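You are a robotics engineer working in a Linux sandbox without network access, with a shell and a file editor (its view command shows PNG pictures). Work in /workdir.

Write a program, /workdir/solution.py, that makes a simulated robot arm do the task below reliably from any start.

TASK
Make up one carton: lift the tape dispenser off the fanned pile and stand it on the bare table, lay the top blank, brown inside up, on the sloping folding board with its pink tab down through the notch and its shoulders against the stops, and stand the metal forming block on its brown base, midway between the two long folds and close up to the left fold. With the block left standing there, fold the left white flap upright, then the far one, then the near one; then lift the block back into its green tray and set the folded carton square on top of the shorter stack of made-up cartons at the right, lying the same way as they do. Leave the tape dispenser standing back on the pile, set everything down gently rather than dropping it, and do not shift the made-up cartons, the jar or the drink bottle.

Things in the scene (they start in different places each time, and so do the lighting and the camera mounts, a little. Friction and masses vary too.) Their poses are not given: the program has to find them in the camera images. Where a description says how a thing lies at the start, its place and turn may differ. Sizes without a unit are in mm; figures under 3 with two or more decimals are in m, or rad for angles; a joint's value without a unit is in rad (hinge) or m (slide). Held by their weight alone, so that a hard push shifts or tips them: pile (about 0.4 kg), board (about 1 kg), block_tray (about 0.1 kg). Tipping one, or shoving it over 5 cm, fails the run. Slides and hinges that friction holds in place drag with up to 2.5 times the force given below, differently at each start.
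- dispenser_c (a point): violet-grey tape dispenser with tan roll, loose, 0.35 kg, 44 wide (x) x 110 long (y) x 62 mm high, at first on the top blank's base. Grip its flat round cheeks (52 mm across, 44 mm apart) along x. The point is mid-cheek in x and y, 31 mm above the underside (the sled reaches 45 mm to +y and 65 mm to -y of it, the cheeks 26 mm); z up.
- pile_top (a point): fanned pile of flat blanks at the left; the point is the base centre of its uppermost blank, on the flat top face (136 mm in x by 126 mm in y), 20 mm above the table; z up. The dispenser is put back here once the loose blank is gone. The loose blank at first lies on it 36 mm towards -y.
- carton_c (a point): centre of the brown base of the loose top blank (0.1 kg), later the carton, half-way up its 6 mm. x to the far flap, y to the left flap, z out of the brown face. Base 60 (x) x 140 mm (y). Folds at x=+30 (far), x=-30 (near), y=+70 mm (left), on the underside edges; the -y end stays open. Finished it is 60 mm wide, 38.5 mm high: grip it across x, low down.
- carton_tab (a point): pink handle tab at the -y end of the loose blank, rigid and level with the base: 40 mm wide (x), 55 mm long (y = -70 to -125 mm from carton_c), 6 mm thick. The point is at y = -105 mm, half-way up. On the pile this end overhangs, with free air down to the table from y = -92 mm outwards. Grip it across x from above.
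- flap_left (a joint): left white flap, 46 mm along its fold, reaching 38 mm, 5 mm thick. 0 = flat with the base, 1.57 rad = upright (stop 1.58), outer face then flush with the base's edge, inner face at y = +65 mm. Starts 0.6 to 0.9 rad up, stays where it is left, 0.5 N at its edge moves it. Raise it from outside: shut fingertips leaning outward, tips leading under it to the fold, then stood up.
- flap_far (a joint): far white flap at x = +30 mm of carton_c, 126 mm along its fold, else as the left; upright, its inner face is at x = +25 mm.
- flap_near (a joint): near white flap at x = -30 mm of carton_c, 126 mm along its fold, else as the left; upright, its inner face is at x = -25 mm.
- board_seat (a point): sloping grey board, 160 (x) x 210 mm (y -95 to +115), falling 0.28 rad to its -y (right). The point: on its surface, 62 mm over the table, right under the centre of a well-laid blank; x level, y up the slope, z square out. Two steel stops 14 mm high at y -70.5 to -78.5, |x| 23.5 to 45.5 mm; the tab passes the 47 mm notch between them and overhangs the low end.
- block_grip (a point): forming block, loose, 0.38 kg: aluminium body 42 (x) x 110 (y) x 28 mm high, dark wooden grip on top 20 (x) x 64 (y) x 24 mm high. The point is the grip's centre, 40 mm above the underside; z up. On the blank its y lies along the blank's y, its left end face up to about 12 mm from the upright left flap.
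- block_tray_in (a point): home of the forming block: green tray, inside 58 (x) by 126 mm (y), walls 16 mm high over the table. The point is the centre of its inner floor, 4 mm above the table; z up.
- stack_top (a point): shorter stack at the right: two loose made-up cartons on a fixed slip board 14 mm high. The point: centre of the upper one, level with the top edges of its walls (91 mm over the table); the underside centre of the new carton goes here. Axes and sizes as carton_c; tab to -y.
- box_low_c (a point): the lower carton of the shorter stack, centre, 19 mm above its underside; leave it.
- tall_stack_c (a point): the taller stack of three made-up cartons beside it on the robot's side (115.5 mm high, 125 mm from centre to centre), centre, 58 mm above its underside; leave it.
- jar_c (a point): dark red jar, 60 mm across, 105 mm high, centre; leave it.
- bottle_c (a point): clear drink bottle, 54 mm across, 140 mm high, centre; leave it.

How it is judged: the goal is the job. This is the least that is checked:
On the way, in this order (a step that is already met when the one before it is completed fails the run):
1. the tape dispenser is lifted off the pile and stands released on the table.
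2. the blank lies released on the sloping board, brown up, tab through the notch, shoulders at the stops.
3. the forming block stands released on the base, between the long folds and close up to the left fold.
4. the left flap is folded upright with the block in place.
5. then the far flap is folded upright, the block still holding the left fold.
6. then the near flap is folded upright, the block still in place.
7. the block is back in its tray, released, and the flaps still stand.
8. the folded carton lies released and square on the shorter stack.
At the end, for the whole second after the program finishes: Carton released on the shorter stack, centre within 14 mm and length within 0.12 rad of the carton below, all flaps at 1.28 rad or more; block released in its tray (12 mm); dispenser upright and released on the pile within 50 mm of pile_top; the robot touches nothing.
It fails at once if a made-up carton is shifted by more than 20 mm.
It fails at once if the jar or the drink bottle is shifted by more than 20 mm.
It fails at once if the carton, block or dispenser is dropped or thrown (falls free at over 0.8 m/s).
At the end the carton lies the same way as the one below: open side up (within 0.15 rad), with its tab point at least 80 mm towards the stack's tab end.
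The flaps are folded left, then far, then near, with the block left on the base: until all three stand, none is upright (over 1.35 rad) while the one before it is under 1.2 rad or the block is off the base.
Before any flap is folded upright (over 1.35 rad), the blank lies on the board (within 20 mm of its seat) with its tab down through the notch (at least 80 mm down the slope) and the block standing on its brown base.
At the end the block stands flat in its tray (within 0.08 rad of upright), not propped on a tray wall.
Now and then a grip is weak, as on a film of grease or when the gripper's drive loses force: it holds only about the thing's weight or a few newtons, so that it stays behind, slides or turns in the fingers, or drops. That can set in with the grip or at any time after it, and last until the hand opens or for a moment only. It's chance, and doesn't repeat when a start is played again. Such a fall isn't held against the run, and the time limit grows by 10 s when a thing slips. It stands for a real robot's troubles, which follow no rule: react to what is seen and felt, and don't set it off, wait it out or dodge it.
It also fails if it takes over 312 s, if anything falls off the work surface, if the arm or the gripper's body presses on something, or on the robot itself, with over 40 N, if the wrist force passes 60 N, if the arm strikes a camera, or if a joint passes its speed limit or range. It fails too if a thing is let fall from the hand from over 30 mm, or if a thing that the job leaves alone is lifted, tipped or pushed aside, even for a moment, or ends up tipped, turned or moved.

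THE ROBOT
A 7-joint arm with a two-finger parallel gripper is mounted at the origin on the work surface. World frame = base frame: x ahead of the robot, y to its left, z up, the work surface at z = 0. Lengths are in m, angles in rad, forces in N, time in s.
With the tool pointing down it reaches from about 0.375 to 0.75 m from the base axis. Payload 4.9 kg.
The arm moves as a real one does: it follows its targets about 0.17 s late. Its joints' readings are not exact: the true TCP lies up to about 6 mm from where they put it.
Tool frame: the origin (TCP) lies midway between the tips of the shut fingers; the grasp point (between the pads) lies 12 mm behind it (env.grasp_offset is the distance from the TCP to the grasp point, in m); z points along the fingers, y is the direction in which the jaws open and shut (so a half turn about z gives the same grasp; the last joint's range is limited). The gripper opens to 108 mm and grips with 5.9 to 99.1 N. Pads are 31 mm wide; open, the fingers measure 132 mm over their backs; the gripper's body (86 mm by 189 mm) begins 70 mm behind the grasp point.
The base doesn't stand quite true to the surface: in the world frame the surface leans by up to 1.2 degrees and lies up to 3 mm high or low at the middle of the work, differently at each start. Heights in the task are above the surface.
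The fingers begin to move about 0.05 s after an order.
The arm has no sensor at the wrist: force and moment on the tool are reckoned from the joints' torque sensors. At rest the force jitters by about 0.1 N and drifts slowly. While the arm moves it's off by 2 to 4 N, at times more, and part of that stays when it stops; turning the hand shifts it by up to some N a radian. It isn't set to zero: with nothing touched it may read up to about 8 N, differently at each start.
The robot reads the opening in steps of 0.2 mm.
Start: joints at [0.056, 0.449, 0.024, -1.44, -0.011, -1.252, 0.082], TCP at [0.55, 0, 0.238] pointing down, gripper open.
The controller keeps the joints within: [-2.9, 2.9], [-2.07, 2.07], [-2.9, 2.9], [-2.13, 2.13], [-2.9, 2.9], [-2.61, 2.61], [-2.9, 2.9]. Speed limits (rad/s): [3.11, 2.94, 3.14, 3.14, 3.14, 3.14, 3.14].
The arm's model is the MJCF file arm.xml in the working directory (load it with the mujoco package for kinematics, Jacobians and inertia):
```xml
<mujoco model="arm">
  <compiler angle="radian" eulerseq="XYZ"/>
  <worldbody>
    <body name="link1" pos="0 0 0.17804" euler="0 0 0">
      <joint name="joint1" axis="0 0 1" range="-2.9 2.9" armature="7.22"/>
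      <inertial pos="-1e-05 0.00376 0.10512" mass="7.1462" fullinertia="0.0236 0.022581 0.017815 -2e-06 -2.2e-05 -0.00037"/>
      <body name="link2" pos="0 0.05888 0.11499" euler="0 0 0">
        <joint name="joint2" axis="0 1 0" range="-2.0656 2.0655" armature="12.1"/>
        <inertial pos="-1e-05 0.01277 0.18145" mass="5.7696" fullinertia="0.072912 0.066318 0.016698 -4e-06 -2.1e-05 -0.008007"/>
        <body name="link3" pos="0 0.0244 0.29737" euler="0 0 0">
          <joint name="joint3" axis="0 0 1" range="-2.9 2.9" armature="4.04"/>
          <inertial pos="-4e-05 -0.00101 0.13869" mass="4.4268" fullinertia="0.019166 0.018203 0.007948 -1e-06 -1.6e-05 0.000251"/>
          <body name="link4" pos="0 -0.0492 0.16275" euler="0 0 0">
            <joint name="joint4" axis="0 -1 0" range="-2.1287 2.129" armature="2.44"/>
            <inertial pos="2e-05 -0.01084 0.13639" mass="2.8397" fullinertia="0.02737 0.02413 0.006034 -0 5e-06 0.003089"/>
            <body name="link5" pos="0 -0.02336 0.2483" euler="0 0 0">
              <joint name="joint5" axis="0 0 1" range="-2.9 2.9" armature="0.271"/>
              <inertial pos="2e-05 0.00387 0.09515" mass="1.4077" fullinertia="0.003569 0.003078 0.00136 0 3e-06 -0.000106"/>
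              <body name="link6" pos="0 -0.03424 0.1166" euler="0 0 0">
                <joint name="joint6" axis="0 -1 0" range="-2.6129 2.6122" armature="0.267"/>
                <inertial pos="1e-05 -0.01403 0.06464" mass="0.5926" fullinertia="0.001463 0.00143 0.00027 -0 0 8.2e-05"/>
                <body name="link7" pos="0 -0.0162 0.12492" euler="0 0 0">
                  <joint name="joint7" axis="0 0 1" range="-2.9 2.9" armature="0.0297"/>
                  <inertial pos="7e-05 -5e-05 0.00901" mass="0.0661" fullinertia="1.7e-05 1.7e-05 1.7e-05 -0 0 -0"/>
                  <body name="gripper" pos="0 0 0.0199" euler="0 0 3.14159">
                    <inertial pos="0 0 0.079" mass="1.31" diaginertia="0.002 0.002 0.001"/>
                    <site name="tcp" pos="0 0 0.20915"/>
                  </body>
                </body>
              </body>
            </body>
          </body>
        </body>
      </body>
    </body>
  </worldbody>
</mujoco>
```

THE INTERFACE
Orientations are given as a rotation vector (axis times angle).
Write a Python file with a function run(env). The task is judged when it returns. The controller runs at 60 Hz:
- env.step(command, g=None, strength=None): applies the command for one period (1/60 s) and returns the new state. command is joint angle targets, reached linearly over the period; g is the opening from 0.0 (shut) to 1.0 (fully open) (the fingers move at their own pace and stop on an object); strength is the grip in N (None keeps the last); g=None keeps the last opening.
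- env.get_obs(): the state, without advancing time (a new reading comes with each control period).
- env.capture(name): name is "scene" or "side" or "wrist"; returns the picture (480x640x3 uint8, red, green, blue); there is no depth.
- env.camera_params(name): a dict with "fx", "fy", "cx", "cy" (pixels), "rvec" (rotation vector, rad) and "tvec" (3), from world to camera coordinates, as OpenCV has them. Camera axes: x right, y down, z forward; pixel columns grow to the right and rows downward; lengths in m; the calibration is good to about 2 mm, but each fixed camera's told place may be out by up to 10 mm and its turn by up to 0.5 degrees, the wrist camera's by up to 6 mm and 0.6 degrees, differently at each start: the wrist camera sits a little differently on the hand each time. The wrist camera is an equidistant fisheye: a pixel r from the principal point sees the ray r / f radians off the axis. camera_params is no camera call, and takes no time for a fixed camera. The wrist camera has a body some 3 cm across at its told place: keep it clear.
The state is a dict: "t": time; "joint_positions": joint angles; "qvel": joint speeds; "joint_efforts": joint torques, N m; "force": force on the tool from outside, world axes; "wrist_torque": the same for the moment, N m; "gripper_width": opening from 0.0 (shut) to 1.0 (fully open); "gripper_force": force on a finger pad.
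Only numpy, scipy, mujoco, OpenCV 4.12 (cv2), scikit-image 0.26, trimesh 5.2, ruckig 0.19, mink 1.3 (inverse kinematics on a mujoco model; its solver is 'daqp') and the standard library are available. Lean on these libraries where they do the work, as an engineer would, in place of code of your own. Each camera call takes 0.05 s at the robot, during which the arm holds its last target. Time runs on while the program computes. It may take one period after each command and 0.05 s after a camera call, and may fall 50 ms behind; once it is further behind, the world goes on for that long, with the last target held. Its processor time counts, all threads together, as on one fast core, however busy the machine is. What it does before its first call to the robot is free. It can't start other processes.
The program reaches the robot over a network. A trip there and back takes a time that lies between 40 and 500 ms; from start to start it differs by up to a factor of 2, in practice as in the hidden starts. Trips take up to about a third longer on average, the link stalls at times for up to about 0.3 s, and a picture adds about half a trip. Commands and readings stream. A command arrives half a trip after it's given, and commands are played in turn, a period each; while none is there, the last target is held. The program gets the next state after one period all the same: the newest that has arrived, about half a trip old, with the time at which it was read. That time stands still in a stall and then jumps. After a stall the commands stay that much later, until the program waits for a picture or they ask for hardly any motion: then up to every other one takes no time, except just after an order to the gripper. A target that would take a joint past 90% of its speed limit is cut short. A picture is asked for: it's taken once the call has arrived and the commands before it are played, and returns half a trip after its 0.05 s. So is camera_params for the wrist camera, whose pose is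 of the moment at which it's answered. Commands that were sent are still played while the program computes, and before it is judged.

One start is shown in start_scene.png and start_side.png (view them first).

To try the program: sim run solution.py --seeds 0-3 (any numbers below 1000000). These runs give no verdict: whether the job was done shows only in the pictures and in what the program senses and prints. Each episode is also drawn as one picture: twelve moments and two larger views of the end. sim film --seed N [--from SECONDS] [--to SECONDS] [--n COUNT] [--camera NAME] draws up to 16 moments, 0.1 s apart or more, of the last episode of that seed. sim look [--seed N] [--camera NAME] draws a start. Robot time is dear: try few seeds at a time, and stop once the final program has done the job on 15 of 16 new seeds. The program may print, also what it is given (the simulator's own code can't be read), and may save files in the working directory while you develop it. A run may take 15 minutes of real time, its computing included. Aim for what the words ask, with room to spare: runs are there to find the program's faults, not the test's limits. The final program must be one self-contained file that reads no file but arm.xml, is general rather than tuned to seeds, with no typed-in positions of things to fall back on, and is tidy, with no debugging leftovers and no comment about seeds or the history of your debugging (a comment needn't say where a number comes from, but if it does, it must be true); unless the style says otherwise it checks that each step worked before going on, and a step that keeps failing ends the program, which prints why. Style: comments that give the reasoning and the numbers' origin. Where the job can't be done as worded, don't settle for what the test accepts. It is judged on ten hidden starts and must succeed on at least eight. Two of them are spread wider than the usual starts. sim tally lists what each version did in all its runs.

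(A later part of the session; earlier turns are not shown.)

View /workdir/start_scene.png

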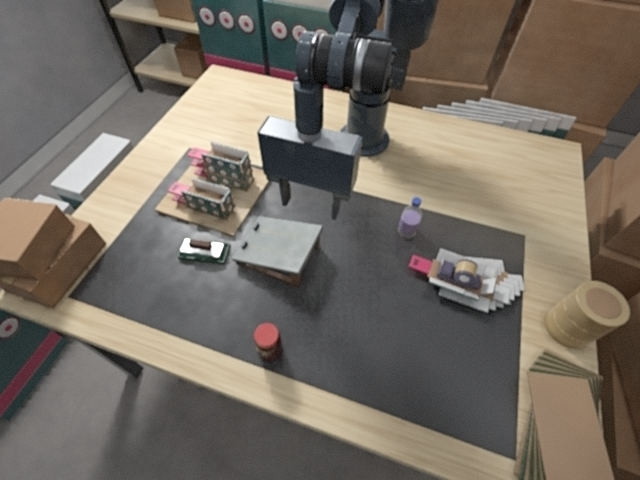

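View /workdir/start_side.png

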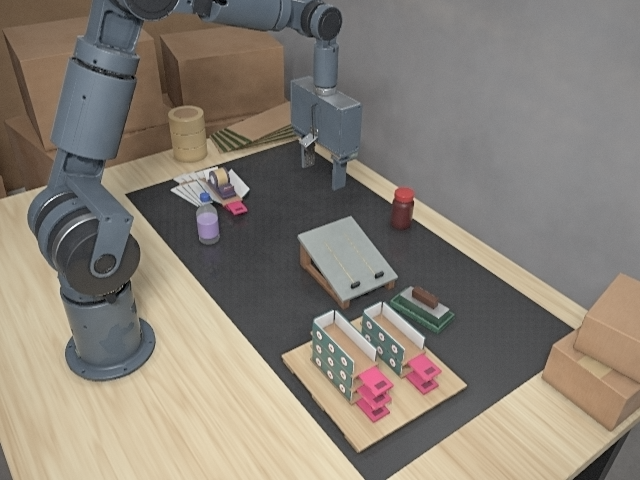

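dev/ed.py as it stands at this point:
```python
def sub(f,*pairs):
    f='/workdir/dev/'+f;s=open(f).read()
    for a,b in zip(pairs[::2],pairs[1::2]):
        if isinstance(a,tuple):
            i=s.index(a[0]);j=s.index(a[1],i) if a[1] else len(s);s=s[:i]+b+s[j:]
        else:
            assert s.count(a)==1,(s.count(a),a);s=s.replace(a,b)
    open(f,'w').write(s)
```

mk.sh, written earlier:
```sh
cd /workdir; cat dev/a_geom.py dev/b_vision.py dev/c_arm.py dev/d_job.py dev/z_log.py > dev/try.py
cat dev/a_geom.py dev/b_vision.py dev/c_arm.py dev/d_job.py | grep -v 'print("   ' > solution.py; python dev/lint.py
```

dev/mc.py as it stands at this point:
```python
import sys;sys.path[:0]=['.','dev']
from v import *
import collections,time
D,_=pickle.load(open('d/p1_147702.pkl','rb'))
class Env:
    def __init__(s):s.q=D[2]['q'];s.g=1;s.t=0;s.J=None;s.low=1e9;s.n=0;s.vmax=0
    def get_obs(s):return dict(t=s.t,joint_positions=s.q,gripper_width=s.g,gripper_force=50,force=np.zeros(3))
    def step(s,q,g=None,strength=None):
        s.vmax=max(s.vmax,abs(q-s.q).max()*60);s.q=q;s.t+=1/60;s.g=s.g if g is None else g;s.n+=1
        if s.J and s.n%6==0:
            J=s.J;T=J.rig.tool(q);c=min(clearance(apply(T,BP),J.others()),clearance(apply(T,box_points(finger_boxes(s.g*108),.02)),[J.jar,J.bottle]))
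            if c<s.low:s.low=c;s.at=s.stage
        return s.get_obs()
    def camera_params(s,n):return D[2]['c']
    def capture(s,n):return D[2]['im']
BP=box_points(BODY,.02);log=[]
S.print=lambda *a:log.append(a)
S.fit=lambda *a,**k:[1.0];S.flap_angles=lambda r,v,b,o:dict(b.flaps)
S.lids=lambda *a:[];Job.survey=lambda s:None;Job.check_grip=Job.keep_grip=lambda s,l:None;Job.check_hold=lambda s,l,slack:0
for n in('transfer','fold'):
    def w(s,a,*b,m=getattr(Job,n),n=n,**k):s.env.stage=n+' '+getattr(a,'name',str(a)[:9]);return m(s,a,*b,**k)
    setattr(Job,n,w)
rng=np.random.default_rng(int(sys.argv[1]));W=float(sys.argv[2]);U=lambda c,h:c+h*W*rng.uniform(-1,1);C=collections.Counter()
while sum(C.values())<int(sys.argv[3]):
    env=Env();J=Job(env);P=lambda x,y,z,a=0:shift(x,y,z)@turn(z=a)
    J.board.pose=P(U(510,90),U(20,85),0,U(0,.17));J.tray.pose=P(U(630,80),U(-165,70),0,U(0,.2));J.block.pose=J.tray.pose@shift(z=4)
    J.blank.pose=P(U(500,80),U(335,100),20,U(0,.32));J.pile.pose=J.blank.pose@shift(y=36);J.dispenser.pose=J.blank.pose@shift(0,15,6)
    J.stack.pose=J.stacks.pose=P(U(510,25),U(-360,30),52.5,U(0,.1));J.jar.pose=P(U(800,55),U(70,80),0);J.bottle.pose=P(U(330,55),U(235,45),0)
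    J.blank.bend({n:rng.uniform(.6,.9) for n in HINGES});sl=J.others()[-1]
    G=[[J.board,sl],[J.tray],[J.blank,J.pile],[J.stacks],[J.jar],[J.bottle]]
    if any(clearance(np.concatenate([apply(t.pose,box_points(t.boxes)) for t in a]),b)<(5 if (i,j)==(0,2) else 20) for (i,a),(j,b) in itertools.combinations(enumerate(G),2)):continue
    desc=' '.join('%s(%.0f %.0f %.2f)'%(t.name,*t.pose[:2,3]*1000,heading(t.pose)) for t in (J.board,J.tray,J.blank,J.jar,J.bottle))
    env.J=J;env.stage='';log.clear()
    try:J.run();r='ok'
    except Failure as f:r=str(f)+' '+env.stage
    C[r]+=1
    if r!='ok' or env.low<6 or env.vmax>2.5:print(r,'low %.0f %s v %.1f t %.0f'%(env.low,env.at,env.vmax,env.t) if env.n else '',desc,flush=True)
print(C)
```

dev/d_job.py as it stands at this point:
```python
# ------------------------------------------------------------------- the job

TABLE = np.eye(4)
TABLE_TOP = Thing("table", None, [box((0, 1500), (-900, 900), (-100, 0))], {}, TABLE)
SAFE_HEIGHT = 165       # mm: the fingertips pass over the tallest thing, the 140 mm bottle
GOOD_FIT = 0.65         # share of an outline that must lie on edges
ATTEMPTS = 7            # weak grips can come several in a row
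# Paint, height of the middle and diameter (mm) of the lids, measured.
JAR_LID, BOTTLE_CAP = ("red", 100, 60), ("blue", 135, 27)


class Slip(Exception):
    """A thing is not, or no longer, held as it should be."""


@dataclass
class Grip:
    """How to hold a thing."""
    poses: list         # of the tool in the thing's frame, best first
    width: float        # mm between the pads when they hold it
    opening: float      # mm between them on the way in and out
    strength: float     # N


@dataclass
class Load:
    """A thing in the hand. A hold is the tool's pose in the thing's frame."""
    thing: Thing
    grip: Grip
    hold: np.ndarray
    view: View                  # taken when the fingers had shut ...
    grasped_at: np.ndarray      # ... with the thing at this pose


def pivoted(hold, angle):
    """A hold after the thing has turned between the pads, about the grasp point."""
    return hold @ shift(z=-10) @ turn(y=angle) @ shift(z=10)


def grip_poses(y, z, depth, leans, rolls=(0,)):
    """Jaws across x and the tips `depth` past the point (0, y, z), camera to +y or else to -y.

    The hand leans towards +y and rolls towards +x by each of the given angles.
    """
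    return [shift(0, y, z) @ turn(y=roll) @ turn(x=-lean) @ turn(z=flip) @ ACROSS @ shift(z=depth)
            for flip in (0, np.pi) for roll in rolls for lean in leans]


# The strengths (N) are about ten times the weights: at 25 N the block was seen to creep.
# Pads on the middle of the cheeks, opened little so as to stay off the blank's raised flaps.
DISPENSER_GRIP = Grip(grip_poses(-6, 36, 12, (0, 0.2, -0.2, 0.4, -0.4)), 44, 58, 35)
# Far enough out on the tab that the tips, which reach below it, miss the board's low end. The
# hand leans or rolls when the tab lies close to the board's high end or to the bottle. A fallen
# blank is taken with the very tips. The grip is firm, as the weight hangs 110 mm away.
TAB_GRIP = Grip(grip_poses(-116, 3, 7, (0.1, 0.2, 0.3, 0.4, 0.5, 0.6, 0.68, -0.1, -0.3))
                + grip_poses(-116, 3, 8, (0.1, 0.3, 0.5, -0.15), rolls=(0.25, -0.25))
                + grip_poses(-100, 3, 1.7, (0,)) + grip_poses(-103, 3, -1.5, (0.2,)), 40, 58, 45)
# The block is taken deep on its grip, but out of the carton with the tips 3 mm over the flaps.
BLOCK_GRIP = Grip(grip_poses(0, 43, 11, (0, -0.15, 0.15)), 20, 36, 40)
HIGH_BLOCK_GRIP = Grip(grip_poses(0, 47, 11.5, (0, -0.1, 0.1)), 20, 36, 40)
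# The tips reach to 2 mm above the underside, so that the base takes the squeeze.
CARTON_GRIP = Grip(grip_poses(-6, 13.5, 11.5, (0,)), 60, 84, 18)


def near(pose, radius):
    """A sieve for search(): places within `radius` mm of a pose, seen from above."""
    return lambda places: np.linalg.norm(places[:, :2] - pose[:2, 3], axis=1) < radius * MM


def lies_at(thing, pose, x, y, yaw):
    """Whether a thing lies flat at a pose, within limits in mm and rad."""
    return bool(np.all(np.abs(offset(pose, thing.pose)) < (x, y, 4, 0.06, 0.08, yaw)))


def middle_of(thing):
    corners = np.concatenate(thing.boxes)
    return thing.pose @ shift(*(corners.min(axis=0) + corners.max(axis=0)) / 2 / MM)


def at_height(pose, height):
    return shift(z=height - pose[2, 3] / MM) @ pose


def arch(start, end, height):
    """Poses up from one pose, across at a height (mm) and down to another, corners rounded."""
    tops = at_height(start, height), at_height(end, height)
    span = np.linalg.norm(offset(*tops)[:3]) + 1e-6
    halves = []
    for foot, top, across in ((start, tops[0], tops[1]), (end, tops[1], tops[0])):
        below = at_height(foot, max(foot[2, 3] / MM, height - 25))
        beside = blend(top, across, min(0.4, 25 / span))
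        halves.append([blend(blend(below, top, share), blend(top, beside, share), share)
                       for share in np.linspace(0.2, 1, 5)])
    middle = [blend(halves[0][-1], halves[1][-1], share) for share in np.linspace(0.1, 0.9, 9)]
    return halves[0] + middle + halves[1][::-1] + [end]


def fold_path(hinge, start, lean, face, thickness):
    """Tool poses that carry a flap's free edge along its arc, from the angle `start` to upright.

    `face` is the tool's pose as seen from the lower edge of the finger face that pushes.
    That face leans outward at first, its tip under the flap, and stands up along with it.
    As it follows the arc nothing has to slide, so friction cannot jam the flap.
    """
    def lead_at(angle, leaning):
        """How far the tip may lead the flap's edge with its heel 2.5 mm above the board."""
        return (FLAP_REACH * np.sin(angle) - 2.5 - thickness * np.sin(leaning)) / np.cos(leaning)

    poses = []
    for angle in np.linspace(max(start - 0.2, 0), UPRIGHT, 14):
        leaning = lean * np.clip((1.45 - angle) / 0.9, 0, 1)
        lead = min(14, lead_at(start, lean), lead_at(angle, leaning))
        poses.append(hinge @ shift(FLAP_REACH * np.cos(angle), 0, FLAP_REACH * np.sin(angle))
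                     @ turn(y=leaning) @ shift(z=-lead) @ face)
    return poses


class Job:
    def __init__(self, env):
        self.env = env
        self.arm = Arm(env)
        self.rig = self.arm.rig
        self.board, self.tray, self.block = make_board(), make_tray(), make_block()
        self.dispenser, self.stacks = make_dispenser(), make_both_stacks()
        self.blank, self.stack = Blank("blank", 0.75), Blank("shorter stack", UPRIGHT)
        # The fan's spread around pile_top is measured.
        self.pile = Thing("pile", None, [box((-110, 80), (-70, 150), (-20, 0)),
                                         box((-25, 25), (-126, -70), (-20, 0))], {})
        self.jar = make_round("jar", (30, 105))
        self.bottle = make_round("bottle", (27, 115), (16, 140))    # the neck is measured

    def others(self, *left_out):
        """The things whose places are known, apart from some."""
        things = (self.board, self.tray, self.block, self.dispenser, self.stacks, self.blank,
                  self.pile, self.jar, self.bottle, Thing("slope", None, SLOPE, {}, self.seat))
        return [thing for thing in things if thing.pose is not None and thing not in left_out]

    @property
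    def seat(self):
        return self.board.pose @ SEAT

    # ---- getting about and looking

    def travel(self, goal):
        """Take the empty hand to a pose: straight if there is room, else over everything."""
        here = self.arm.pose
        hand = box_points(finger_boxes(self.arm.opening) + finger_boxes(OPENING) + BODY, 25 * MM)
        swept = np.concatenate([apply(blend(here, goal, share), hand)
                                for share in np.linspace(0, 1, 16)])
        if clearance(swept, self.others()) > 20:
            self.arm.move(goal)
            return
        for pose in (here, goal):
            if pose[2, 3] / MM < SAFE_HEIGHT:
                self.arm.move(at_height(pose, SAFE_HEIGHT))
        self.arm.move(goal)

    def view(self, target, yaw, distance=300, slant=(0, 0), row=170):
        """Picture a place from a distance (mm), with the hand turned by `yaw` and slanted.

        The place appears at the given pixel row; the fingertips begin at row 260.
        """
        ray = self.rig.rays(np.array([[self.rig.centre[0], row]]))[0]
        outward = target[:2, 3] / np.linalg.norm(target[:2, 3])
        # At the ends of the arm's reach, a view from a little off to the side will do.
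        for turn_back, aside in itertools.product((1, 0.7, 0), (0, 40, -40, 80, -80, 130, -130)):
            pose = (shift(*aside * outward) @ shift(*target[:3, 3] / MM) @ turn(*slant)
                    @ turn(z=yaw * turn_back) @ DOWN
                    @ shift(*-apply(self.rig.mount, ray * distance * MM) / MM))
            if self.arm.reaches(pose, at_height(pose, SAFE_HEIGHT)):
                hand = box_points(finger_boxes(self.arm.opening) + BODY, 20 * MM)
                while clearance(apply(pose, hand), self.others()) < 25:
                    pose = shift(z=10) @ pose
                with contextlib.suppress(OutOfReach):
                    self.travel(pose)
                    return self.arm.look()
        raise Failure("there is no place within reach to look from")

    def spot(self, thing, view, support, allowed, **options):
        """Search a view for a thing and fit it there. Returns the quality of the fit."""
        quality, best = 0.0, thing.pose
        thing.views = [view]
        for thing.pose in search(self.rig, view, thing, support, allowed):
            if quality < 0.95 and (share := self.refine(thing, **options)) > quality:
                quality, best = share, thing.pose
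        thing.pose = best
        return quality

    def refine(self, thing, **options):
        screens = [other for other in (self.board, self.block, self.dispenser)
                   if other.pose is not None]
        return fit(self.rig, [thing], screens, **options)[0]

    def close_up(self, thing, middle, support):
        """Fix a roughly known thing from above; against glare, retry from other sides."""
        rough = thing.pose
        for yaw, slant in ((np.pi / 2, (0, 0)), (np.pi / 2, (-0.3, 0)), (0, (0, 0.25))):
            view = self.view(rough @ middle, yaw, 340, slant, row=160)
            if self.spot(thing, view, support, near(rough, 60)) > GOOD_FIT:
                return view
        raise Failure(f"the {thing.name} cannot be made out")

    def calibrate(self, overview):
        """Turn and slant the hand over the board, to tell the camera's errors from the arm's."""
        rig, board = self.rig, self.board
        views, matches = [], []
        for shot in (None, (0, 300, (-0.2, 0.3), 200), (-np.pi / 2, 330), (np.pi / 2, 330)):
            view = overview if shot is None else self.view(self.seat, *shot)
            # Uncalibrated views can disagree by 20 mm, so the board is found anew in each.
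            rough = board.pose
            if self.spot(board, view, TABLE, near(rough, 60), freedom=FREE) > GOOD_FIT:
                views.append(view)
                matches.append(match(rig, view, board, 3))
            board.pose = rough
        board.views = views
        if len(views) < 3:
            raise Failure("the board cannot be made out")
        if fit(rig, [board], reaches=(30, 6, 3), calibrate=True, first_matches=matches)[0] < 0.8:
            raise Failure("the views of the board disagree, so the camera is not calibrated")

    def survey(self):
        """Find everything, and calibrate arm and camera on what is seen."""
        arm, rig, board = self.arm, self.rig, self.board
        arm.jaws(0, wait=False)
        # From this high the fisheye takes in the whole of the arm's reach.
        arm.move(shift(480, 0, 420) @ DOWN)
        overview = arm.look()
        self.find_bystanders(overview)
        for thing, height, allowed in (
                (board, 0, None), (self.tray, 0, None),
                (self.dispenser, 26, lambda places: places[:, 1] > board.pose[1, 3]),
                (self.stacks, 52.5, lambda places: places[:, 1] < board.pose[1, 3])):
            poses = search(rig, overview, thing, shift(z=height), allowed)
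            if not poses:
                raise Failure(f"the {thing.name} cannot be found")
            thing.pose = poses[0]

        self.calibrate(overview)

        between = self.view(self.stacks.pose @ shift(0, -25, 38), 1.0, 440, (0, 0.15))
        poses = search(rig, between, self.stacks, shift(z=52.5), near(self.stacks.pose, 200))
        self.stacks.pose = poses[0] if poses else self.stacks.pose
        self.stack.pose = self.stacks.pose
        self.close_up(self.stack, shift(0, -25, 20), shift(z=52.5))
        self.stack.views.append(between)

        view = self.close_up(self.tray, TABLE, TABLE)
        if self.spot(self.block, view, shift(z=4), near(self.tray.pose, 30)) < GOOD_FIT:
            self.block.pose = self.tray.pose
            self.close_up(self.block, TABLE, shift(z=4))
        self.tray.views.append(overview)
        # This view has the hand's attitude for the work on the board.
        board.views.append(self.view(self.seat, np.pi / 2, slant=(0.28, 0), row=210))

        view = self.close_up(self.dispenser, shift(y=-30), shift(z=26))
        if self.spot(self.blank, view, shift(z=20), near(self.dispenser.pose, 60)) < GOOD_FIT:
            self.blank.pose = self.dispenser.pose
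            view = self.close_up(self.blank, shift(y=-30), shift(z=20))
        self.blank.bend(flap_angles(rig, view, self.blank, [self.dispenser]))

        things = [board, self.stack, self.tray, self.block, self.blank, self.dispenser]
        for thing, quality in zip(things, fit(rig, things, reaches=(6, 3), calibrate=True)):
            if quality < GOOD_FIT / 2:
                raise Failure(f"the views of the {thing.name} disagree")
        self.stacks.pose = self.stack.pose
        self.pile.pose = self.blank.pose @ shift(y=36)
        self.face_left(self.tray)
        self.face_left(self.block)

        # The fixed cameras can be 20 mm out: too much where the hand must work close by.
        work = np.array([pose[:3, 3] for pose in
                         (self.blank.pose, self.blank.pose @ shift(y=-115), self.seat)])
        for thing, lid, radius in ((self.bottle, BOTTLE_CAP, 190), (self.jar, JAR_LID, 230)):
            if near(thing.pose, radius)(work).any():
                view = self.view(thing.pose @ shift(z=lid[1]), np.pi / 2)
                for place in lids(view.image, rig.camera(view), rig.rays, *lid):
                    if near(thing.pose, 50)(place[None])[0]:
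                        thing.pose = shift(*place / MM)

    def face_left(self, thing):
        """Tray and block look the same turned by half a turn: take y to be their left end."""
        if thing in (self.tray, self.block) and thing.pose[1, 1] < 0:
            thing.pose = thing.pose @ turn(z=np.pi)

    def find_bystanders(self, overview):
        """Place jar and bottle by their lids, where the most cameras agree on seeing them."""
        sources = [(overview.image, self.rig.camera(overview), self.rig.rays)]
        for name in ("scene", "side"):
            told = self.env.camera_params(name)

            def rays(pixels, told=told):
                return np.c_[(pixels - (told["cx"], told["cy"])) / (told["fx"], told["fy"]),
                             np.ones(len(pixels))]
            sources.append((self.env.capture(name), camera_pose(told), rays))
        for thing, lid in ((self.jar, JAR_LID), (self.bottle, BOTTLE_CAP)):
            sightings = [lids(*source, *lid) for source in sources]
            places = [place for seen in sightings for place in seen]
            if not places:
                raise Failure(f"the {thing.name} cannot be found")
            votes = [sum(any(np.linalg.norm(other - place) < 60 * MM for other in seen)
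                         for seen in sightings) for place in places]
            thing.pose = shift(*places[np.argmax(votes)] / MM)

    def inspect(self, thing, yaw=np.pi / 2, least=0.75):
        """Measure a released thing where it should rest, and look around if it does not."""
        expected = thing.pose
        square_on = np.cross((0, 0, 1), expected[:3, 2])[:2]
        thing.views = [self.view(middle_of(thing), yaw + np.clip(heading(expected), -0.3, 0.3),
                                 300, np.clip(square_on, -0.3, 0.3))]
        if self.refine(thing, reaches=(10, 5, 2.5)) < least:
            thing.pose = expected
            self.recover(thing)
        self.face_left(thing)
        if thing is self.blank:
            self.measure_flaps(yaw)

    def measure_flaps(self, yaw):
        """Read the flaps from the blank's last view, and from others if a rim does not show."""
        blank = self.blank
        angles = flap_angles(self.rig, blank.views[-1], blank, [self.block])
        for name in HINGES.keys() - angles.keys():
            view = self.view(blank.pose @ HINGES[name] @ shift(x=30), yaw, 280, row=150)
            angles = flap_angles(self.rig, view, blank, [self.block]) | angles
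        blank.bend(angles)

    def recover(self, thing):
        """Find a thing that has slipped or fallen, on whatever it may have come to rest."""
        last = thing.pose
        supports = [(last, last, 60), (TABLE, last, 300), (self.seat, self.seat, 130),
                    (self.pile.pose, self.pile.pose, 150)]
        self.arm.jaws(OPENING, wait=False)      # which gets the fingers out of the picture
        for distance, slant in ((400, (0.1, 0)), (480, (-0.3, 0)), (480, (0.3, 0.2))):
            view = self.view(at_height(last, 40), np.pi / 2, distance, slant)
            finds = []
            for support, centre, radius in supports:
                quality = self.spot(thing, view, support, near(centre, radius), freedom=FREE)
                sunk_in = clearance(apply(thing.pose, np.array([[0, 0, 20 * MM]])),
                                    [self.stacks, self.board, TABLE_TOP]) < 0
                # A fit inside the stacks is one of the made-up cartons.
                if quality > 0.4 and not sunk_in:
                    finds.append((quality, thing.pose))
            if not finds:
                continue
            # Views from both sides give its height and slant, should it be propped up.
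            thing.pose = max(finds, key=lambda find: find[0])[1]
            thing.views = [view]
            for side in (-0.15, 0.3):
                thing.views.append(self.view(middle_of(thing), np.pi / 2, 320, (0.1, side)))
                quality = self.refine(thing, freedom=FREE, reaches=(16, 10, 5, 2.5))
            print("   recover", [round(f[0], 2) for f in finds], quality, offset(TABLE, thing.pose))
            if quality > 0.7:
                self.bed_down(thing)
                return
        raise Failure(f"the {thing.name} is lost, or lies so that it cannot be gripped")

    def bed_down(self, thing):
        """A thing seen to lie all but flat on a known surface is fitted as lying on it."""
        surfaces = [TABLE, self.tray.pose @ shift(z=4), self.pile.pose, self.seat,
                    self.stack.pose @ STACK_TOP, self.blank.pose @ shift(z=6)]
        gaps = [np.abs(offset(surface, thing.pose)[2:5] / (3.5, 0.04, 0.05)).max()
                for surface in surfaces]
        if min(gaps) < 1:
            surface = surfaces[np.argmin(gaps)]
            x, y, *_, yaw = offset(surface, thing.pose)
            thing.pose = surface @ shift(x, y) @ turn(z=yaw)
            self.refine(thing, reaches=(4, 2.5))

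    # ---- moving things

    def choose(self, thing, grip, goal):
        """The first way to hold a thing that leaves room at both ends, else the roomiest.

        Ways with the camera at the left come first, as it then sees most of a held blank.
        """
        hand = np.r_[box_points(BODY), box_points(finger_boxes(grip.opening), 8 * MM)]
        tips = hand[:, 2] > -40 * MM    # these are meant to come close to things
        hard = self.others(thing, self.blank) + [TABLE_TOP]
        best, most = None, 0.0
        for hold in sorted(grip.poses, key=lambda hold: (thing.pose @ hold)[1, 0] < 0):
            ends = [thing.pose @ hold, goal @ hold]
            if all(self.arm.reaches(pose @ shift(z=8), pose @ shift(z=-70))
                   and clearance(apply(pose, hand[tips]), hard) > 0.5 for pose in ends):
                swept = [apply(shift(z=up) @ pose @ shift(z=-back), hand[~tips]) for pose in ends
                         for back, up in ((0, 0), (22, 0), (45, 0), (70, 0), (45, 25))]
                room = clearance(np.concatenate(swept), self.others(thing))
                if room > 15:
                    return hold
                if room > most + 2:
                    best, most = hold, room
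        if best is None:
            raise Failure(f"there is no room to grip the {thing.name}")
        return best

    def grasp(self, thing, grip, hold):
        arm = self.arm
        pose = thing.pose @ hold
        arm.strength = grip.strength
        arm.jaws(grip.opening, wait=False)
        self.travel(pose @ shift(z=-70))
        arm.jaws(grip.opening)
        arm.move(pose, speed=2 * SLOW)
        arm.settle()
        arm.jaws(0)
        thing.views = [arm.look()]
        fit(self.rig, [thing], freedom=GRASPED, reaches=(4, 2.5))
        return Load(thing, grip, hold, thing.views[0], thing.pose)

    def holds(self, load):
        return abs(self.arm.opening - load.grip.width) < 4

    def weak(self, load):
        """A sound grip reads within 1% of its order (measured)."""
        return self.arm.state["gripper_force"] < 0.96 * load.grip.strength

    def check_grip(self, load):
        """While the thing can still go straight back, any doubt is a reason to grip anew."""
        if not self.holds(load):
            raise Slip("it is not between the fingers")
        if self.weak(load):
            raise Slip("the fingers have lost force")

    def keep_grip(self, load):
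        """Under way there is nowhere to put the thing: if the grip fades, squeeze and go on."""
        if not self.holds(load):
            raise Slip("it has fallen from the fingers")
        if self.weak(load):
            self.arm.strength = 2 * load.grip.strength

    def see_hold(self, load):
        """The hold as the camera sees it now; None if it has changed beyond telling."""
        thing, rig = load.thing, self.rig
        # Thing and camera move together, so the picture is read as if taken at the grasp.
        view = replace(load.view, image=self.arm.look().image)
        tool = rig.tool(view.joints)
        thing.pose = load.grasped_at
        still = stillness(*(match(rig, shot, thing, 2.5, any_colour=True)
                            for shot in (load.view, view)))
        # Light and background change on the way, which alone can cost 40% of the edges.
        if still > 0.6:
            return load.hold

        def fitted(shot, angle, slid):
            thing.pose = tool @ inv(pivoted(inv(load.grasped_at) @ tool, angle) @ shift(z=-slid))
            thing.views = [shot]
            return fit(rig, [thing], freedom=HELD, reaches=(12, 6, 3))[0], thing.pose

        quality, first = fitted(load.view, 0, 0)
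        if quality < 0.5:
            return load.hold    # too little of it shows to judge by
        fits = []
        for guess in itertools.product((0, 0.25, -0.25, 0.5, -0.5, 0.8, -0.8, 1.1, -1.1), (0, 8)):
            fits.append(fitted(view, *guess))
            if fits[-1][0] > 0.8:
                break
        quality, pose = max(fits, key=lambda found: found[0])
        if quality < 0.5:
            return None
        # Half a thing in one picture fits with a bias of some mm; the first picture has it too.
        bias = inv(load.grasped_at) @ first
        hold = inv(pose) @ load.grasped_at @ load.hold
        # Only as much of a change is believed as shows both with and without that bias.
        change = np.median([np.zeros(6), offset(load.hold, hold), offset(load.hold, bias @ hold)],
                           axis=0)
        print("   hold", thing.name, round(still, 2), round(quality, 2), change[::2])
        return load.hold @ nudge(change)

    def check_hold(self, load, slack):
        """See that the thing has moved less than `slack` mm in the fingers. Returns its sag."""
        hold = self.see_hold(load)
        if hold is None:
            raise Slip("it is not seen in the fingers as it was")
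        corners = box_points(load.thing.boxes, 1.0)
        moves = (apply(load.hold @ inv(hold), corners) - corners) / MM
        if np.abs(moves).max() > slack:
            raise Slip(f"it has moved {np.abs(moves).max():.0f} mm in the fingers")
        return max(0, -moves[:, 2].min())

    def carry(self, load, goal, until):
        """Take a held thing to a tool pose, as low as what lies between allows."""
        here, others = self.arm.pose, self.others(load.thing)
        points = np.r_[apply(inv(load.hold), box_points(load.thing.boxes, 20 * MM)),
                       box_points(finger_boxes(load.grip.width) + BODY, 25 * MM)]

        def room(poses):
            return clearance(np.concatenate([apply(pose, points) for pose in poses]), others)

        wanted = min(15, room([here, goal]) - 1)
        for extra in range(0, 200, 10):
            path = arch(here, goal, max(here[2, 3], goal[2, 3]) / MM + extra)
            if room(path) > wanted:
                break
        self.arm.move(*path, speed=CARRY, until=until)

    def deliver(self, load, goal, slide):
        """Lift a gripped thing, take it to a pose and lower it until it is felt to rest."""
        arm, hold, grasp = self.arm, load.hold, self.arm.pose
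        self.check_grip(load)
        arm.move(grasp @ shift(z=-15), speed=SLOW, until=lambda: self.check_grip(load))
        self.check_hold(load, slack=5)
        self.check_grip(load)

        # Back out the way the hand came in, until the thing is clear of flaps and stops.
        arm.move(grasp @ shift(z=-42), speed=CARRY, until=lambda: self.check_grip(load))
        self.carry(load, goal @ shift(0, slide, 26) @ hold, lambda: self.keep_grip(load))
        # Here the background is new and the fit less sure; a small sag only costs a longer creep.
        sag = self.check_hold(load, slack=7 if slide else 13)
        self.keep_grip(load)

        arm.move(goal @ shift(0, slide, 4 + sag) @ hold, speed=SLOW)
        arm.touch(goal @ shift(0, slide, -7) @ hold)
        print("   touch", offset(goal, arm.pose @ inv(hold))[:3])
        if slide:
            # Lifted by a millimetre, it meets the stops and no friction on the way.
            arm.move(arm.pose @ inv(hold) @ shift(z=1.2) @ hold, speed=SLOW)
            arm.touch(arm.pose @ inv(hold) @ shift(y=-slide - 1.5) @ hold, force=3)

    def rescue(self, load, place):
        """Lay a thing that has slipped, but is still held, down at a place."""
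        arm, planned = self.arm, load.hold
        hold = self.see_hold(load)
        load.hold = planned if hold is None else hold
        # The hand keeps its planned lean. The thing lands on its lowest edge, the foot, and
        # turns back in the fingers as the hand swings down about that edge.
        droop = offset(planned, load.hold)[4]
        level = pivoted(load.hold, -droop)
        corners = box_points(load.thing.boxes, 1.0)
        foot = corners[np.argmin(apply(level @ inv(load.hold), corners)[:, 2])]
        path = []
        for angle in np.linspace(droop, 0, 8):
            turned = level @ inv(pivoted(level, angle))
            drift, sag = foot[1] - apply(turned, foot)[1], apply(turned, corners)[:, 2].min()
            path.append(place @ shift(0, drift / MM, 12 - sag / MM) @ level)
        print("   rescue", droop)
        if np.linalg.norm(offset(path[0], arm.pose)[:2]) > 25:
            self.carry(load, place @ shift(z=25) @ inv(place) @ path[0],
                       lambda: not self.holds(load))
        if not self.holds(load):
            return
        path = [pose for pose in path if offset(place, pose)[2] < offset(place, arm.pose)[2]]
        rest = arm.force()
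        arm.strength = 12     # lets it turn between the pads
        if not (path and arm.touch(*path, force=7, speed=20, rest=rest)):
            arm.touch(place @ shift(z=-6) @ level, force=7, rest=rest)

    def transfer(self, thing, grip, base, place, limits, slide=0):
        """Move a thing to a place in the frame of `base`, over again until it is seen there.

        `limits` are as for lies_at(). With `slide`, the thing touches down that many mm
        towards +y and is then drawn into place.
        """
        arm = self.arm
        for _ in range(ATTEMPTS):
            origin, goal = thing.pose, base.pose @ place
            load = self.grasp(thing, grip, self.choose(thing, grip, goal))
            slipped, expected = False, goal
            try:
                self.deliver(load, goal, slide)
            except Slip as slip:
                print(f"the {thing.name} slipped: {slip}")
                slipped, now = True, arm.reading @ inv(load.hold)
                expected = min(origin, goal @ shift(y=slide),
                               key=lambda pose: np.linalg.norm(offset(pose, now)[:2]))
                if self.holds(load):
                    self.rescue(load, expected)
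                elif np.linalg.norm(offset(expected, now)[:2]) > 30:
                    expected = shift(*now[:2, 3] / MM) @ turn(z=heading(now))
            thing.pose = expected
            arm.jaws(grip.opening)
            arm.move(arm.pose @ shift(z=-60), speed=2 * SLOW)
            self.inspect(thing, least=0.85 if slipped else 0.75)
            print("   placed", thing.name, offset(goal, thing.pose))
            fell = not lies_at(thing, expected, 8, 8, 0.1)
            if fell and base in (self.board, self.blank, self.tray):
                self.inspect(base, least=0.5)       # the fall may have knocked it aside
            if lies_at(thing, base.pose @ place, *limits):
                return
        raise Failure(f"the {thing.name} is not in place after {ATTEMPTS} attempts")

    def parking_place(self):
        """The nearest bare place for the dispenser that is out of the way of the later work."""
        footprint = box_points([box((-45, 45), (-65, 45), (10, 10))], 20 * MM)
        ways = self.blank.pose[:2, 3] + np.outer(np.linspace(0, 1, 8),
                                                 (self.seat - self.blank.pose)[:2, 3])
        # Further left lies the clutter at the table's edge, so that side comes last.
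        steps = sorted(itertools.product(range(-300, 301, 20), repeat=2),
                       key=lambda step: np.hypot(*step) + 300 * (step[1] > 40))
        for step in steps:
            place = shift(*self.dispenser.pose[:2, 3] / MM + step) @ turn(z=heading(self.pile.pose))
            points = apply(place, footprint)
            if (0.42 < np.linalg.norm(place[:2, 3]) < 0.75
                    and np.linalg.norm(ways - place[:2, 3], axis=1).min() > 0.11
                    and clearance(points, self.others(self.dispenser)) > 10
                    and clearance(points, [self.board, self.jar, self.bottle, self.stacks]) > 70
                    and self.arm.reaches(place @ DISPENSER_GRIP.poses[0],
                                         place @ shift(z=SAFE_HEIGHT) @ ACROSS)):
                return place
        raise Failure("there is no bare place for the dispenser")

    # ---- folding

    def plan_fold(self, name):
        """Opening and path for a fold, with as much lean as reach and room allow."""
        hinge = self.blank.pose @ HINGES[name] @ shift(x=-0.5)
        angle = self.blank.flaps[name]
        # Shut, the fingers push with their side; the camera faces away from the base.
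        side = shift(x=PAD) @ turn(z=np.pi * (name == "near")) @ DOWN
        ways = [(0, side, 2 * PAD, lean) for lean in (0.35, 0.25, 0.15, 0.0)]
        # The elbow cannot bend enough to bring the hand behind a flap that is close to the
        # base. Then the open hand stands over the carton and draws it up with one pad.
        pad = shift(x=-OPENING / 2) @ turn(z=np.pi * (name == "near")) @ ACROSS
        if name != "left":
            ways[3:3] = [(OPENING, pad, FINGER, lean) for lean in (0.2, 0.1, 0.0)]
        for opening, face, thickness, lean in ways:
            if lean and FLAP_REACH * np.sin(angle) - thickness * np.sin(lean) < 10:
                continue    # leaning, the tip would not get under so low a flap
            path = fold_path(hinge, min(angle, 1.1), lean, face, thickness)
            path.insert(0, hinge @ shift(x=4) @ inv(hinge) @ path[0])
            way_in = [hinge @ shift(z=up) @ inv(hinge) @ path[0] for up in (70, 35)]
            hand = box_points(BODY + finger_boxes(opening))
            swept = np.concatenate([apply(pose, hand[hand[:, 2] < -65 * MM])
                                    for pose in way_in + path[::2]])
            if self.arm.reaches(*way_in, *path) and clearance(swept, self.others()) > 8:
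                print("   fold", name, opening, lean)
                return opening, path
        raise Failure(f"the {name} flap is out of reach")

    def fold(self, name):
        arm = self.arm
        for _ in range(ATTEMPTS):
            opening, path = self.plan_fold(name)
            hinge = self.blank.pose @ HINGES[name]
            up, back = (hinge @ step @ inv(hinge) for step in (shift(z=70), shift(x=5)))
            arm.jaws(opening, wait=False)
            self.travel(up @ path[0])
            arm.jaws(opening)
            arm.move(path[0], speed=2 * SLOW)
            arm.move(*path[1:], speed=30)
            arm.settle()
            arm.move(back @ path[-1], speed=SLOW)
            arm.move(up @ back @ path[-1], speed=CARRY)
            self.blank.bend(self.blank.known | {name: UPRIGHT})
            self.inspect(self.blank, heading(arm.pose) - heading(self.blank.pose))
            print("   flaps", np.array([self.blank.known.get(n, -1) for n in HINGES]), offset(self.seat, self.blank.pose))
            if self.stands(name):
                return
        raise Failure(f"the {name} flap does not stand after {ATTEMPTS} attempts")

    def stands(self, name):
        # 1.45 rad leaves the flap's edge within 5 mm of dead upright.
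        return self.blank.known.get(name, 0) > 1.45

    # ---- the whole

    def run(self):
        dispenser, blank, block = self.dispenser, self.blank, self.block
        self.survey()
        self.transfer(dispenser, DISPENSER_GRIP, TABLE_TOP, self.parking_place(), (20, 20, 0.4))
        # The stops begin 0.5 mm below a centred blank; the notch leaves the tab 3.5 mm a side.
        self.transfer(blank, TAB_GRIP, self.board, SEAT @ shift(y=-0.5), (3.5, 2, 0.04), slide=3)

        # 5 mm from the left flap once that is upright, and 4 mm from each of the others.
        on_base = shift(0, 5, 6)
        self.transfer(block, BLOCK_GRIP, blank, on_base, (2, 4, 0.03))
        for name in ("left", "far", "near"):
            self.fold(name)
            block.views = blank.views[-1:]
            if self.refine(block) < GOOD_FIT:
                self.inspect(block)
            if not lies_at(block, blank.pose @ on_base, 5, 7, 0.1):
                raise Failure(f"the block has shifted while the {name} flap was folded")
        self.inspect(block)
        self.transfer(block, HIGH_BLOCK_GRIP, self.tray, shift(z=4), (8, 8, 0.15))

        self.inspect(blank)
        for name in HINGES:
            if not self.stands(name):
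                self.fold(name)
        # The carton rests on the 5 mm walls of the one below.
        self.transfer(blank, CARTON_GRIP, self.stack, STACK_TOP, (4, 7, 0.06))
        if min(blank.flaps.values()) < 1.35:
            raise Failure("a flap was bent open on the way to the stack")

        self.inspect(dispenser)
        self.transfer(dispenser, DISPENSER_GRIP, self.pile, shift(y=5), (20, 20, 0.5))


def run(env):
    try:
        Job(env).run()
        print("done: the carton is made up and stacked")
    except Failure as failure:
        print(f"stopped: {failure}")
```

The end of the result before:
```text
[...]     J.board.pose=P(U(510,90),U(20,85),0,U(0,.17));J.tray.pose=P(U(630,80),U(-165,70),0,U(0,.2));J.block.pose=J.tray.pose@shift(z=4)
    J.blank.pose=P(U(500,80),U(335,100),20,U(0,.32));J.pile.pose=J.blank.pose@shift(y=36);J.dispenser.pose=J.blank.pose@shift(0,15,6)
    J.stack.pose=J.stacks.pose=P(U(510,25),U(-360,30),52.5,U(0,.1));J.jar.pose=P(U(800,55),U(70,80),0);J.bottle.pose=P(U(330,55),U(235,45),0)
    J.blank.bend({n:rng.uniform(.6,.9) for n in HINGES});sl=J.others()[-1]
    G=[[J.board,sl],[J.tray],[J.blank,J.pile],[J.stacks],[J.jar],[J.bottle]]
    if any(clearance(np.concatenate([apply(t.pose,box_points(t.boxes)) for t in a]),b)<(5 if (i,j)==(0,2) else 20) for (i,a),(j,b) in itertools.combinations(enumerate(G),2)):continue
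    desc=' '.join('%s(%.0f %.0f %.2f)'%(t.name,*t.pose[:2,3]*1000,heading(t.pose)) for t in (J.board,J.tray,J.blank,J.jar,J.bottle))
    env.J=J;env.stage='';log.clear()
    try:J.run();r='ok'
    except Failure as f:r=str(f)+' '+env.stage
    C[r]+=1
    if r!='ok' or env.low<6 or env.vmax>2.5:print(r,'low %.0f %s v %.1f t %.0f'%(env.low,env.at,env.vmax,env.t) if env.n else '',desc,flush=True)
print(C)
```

```bash
cd /workdir; cat dev/mk.sh; head -20 dev/v.py; sed -e "s/if c<s.low:s.low=c;s.at=s.stage/if c<s.low:\n                import traceback;s.low=c;s.at=s.stage+' '+'>'.join('%s:%d'%(f.name,f.lineno) for f in traceback.extract_stack()[-7:-2])+' '+min(J.others(),key=lambda t:clearance(apply(T,BP),[t])).name+str((T[:3,3]*1000).round())/" dev/mc.py > dev/mc2.py; nproc; for s in 1 2 3 4; do timeout 900 python dev/mc2.py $s 1.0 25 > d/mc$s.txt 2>&1 & done; wait; cat d/mc[1-4].txt
```

```text
cd /workdir; cat dev/a_geom.py dev/b_vision.py dev/c_arm.py dev/d_job.py dev/z_log.py > dev/try.py
cat dev/a_geom.py dev/b_vision.py dev/c_arm.py dev/d_job.py | grep -v 'print("   ' > solution.py; python dev/lint.py
import sys,pickle;sys.path[:0]=['.','dev']
import solution as S;from solution import *;from util import *
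def load(key):
    D,_=pickle.load(open('d/p1_147702.pkl','rb'));rig=Rig(D[2]['q'],D[2]['c'])
    return rig,pickle.load(open(f'd/r_{key}.pkl','rb'))
if __name__=='__main__':
  rig,R=load(sys.argv[1]);t0,t1=map(float,sys.argv[2:4]);ims=[]
  if len(sys.argv)>4:
    for v in R['V']:
        if t0<=v[3]<=t1:
            im=v[0][:360,:,::-1].copy();cv2.putText(im,'%.1f'%v[3],(5,20),0,.7,(0,255,255),2);ims.append(im)
    sheet(ims[:15],3)
  else:
    for t,n,e,b,p,vs,err,q in R['F']:
        if t0<=t<=t1:
            rig.set_errors(err);im=overlay(S,rig,View(*R['V'][vs[-1]][:3]),[Thing(n,e,b,{},pose=p)],size=(480,480));cv2.putText(im,'%.1f %s %.2f'%(t,n,q),(5,20),0,.7,(0,255,255),2);ims.append(im)
    sheet(ims[:16],4)
4
ok low 4 transfer blank run:1423>w:22>transfer:1321>grasp:1171>move:713 bottle[452. 178.  16.] v 2.0 t 87 board(583 89 -0.14) tray(610 -171 0.16) blank(487 288 -0.31) jar(763 40 0.00) bottle(334 223 0.00)
Counter({'ok': 25})
there is no room to grip the blank transfer blank low 28 transfer dispenser w:22>transfer:1324>deliver:1279>touch:744>move:713 dispenser[559. 442.  17.] v 1.0 t 11 board(471 100 -0.05) tray(657 -132 -0.09) blank(422 414 0.29) jar(811 148 0.00) bottle(381 279 0.00)
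ok low 3 transfer blank run:1423>w:22>transfer:1321>grasp:1171>move:713 bottle[410. 229.  17.] v 1.8 t 87 board(487 55 0.06) tray(575 -170 0.12) blank(439 345 -0.24) jar(835 106 0.00) bottle(345 204 0.00)
Counter({'ok': 24, 'there is no room to grip the blank transfer blank': 1})
ok low 4 transfer blank <module>:35>run:1423>w:22>transfer:1336>move:713 blank[576. -93.  20.] v 1.8 t 89 board(590 21 -0.12) tray(646 -233 0.13) blank(472 255 -0.22) jar(855 128 0.00) bottle(311 195 0.00)
there is no room to grip the blank transfer blank low 20 transfer dispenser <module>:35>run:1421>w:22>transfer:1335>jaws:753 slope[659. 192.  17.] v 1.0 t 11 board(470 67 0.04) tray(690 -224 0.17) blank(560 283 0.13) jar(826 117 0.00) bottle(278 269 0.00)
there is no room to grip the blank transfer blank low 25 transfer dispenser w:22>transfer:1324>deliver:1279>touch:744>move:713 slope[690. 225.  17.] v 1.0 t 11 board(492 92 -0.01) tray(581 -170 -0.04) blank(572 297 0.25) jar(827 86 0.00) bottle(321 227 0.00)
Counter({'ok': 23, 'there is no room to grip the blank transfer blank': 2})
ok low 1 transfer blank run:1423>w:22>transfer:1321>grasp:1171>move:713 blank[453. 273.  18.] v 1.8 t 89 board(540 -50 -0.03) tray(700 -222 -0.04) blank(451 393 0.01) jar(832 25 0.00) bottle(384 251 0.00)
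there is no room to grip the blank transfer blank low 26 transfer dispenser w:22>transfer:1324>deliver:1279>touch:744>move:713 dispenser[653. 251.  17.] v 1.0 t 10 board(517 20 0.04) tray(620 -225 0.18) blank(512 242 -0.19) jar(785 60 0.00) bottle(312 235 0.00)
Counter({'ok': 24, 'there is no room to grip the blank transfer blank': 1})
```

```bash
cd /workdir; sed -i 's/J.jar.pose=P(U(800,55),U(70,80),0)/J.jar.pose=J.board.pose@P(U(150,25),U(0,110),0)/' dev/mc2.py; for s in 1 2 3 4; do timeout 900 python dev/mc2.py $s 1.0 14 > d/mc$s.txt 2>&1 & done; wait; cat d/mc[1-4].txt
```

```text
ok low 1 fold far <module>:35>run:1429>w:22>fold:1401>move:713 jar[549.  53.  71.] v 1.5 t 86 board(467 63 -0.07) tray(628 -98 0.18) blank(536 343 -0.14) jar(600 80 -0.07) bottle(360 245 0.00)
ok low -5 fold far <module>:35>run:1429>w:22>fold:1401>move:713 jar[538. -26.  69.] v 1.8 t 88 board(455 -24 -0.00) tray(634 -168 0.02) blank(454 391 -0.14) jar(589 -27 -0.00) bottle(316 246 0.00)
ok low -1 fold far <module>:35>run:1429>w:22>fold:1401>move:713 jar[662.  73.  75.] v 2.0 t 88 board(583 89 -0.14) tray(610 -171 0.16) blank(487 288 -0.31) jar(709 29 -0.14) bottle(334 223 0.00)
Counter({'ok': 14})
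there is no room to grip the blank transfer blank low 28 transfer dispenser w:22>transfer:1324>deliver:1279>touch:744>move:713 dispenser[559. 442.  17.] v 1.0 t 11 board(471 100 -0.05) tray(657 -132 -0.09) blank(422 414 0.29) jar(631 200 -0.05) bottle(381 279 0.00)
Counter({'ok': 13, 'there is no room to grip the blank transfer blank': 1})
ok low 6 fold far <module>:35>run:1429>w:22>fold:1402>move:713 jar[607.  61.  69.] v 2.0 t 87 board(533 72 -0.12) tray(614 -149 -0.19) blank(554 318 -0.16) jar(664 13 -0.12) bottle(303 256 0.00)
ok low 4 transfer blank <module>:35>run:1423>w:22>transfer:1336>move:713 blank[576. -93.  20.] v 1.8 t 89 board(590 21 -0.12) tray(646 -233 0.13) blank(472 255 -0.22) jar(774 79 -0.12) bottle(311 195 0.00)
Counter({'ok': 14})
there is no room to grip the blank transfer blank low 26 transfer dispenser w:22>transfer:1324>deliver:1279>touch:744>move:713 dispenser[653. 251.  17.] v 1.0 t 10 board(517 20 0.04) tray(620 -225 0.18) blank(512 242 -0.19) jar(661 13 0.04) bottle(312 235 0.00)
ok low 4 fold far <module>:35>run:1429>w:22>fold:1402>move:713 jar[516. -38.  69.] v 1.5 t 87 board(442 -38 0.04) tray(669 -227 0.13) blank(508 347 0.01) jar(574 -77 0.04) bottle(295 229 0.00)
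Counter({'ok': 13, 'there is no room to grip the blank transfer blank': 1})
```

```bash
cd /workdir/dev; python - <<'E'
from ed import sub
sub('d_job.py','''            swept = np.concatenate([apply(pose, hand[hand[:, 2] < -65 * MM])
                                    for pose in way_in + path[::2]])
            if self.arm.reaches(*way_in, *path) and clearance(swept, self.others()) > 8:
''','''            # The fingers work close to blank and board, but must keep off jar and bottle.
            body, fingers = (np.concatenate([apply(pose, hand[part]) for pose in way_in + path])
                             for part in (hand[:, 2] < -65 * MM, hand[:, 2] >= -65 * MM))
            if (self.arm.reaches(*way_in, *path) and clearance(body, self.others()) > 8
                    and clearance(fingers, [self.jar, self.bottle]) > 8):
''',
'# The strengths (N) are about ten times the weights: at 25 N the block was seen to creep.',
'# Dispenser and block are gripped with about ten times their weight: at 25 N the block creeps.')
E
head -5 a_geom.py; cd ..; sh dev/mk.sh; for s in 1 2 3 4; do timeout 900 python dev/mc2.py $s 1.0 14 > d/mc$s.txt 2>&1 & done; wait; cat d/mc[1-4].txt
```

```text
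import contextlib
import itertools
from dataclasses import dataclass, field, replace

import cv2
UNDEFINED side
ATTR? SPREAD
ok low 4 transfer blank run:1425>w:22>transfer:1321>grasp:1171>move:713 bottle[452. 178.  16.] v 1.8 t 87 board(583 89 -0.14) tray(610 -171 0.16) blank(487 288 -0.31) jar(709 29 -0.14) bottle(334 223 0.00)
Counter({'ok': 14})
there is no room to grip the blank transfer blank low 28 transfer dispenser w:22>transfer:1324>deliver:1279>touch:744>move:713 dispenser[559. 442.  17.] v 1.0 t 11 board(471 100 -0.05) tray(657 -132 -0.09) blank(422 414 0.29) jar(631 200 -0.05) bottle(381 279 0.00)
Counter({'ok': 13, 'there is no room to grip the blank transfer blank': 1})
ok low 4 transfer blank <module>:35>run:1425>w:22>transfer:1336>move:713 blank[576. -93.  20.] v 1.8 t 89 board(590 21 -0.12) tray(646 -233 0.13) blank(472 255 -0.22) jar(774 79 -0.12) bottle(311 195 0.00)
Counter({'ok': 14})
there is no room to grip the blank transfer blank low 26 transfer dispenser w:22>transfer:1324>deliver:1279>touch:744>move:713 dispenser[653. 251.  17.] v 1.0 t 10 board(517 20 0.04) tray(620 -225 0.18) blank(512 242 -0.19) jar(661 13 0.04) bottle(312 235 0.00)
Counter({'ok': 13, 'there is no room to grip the blank transfer blank': 1})
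```

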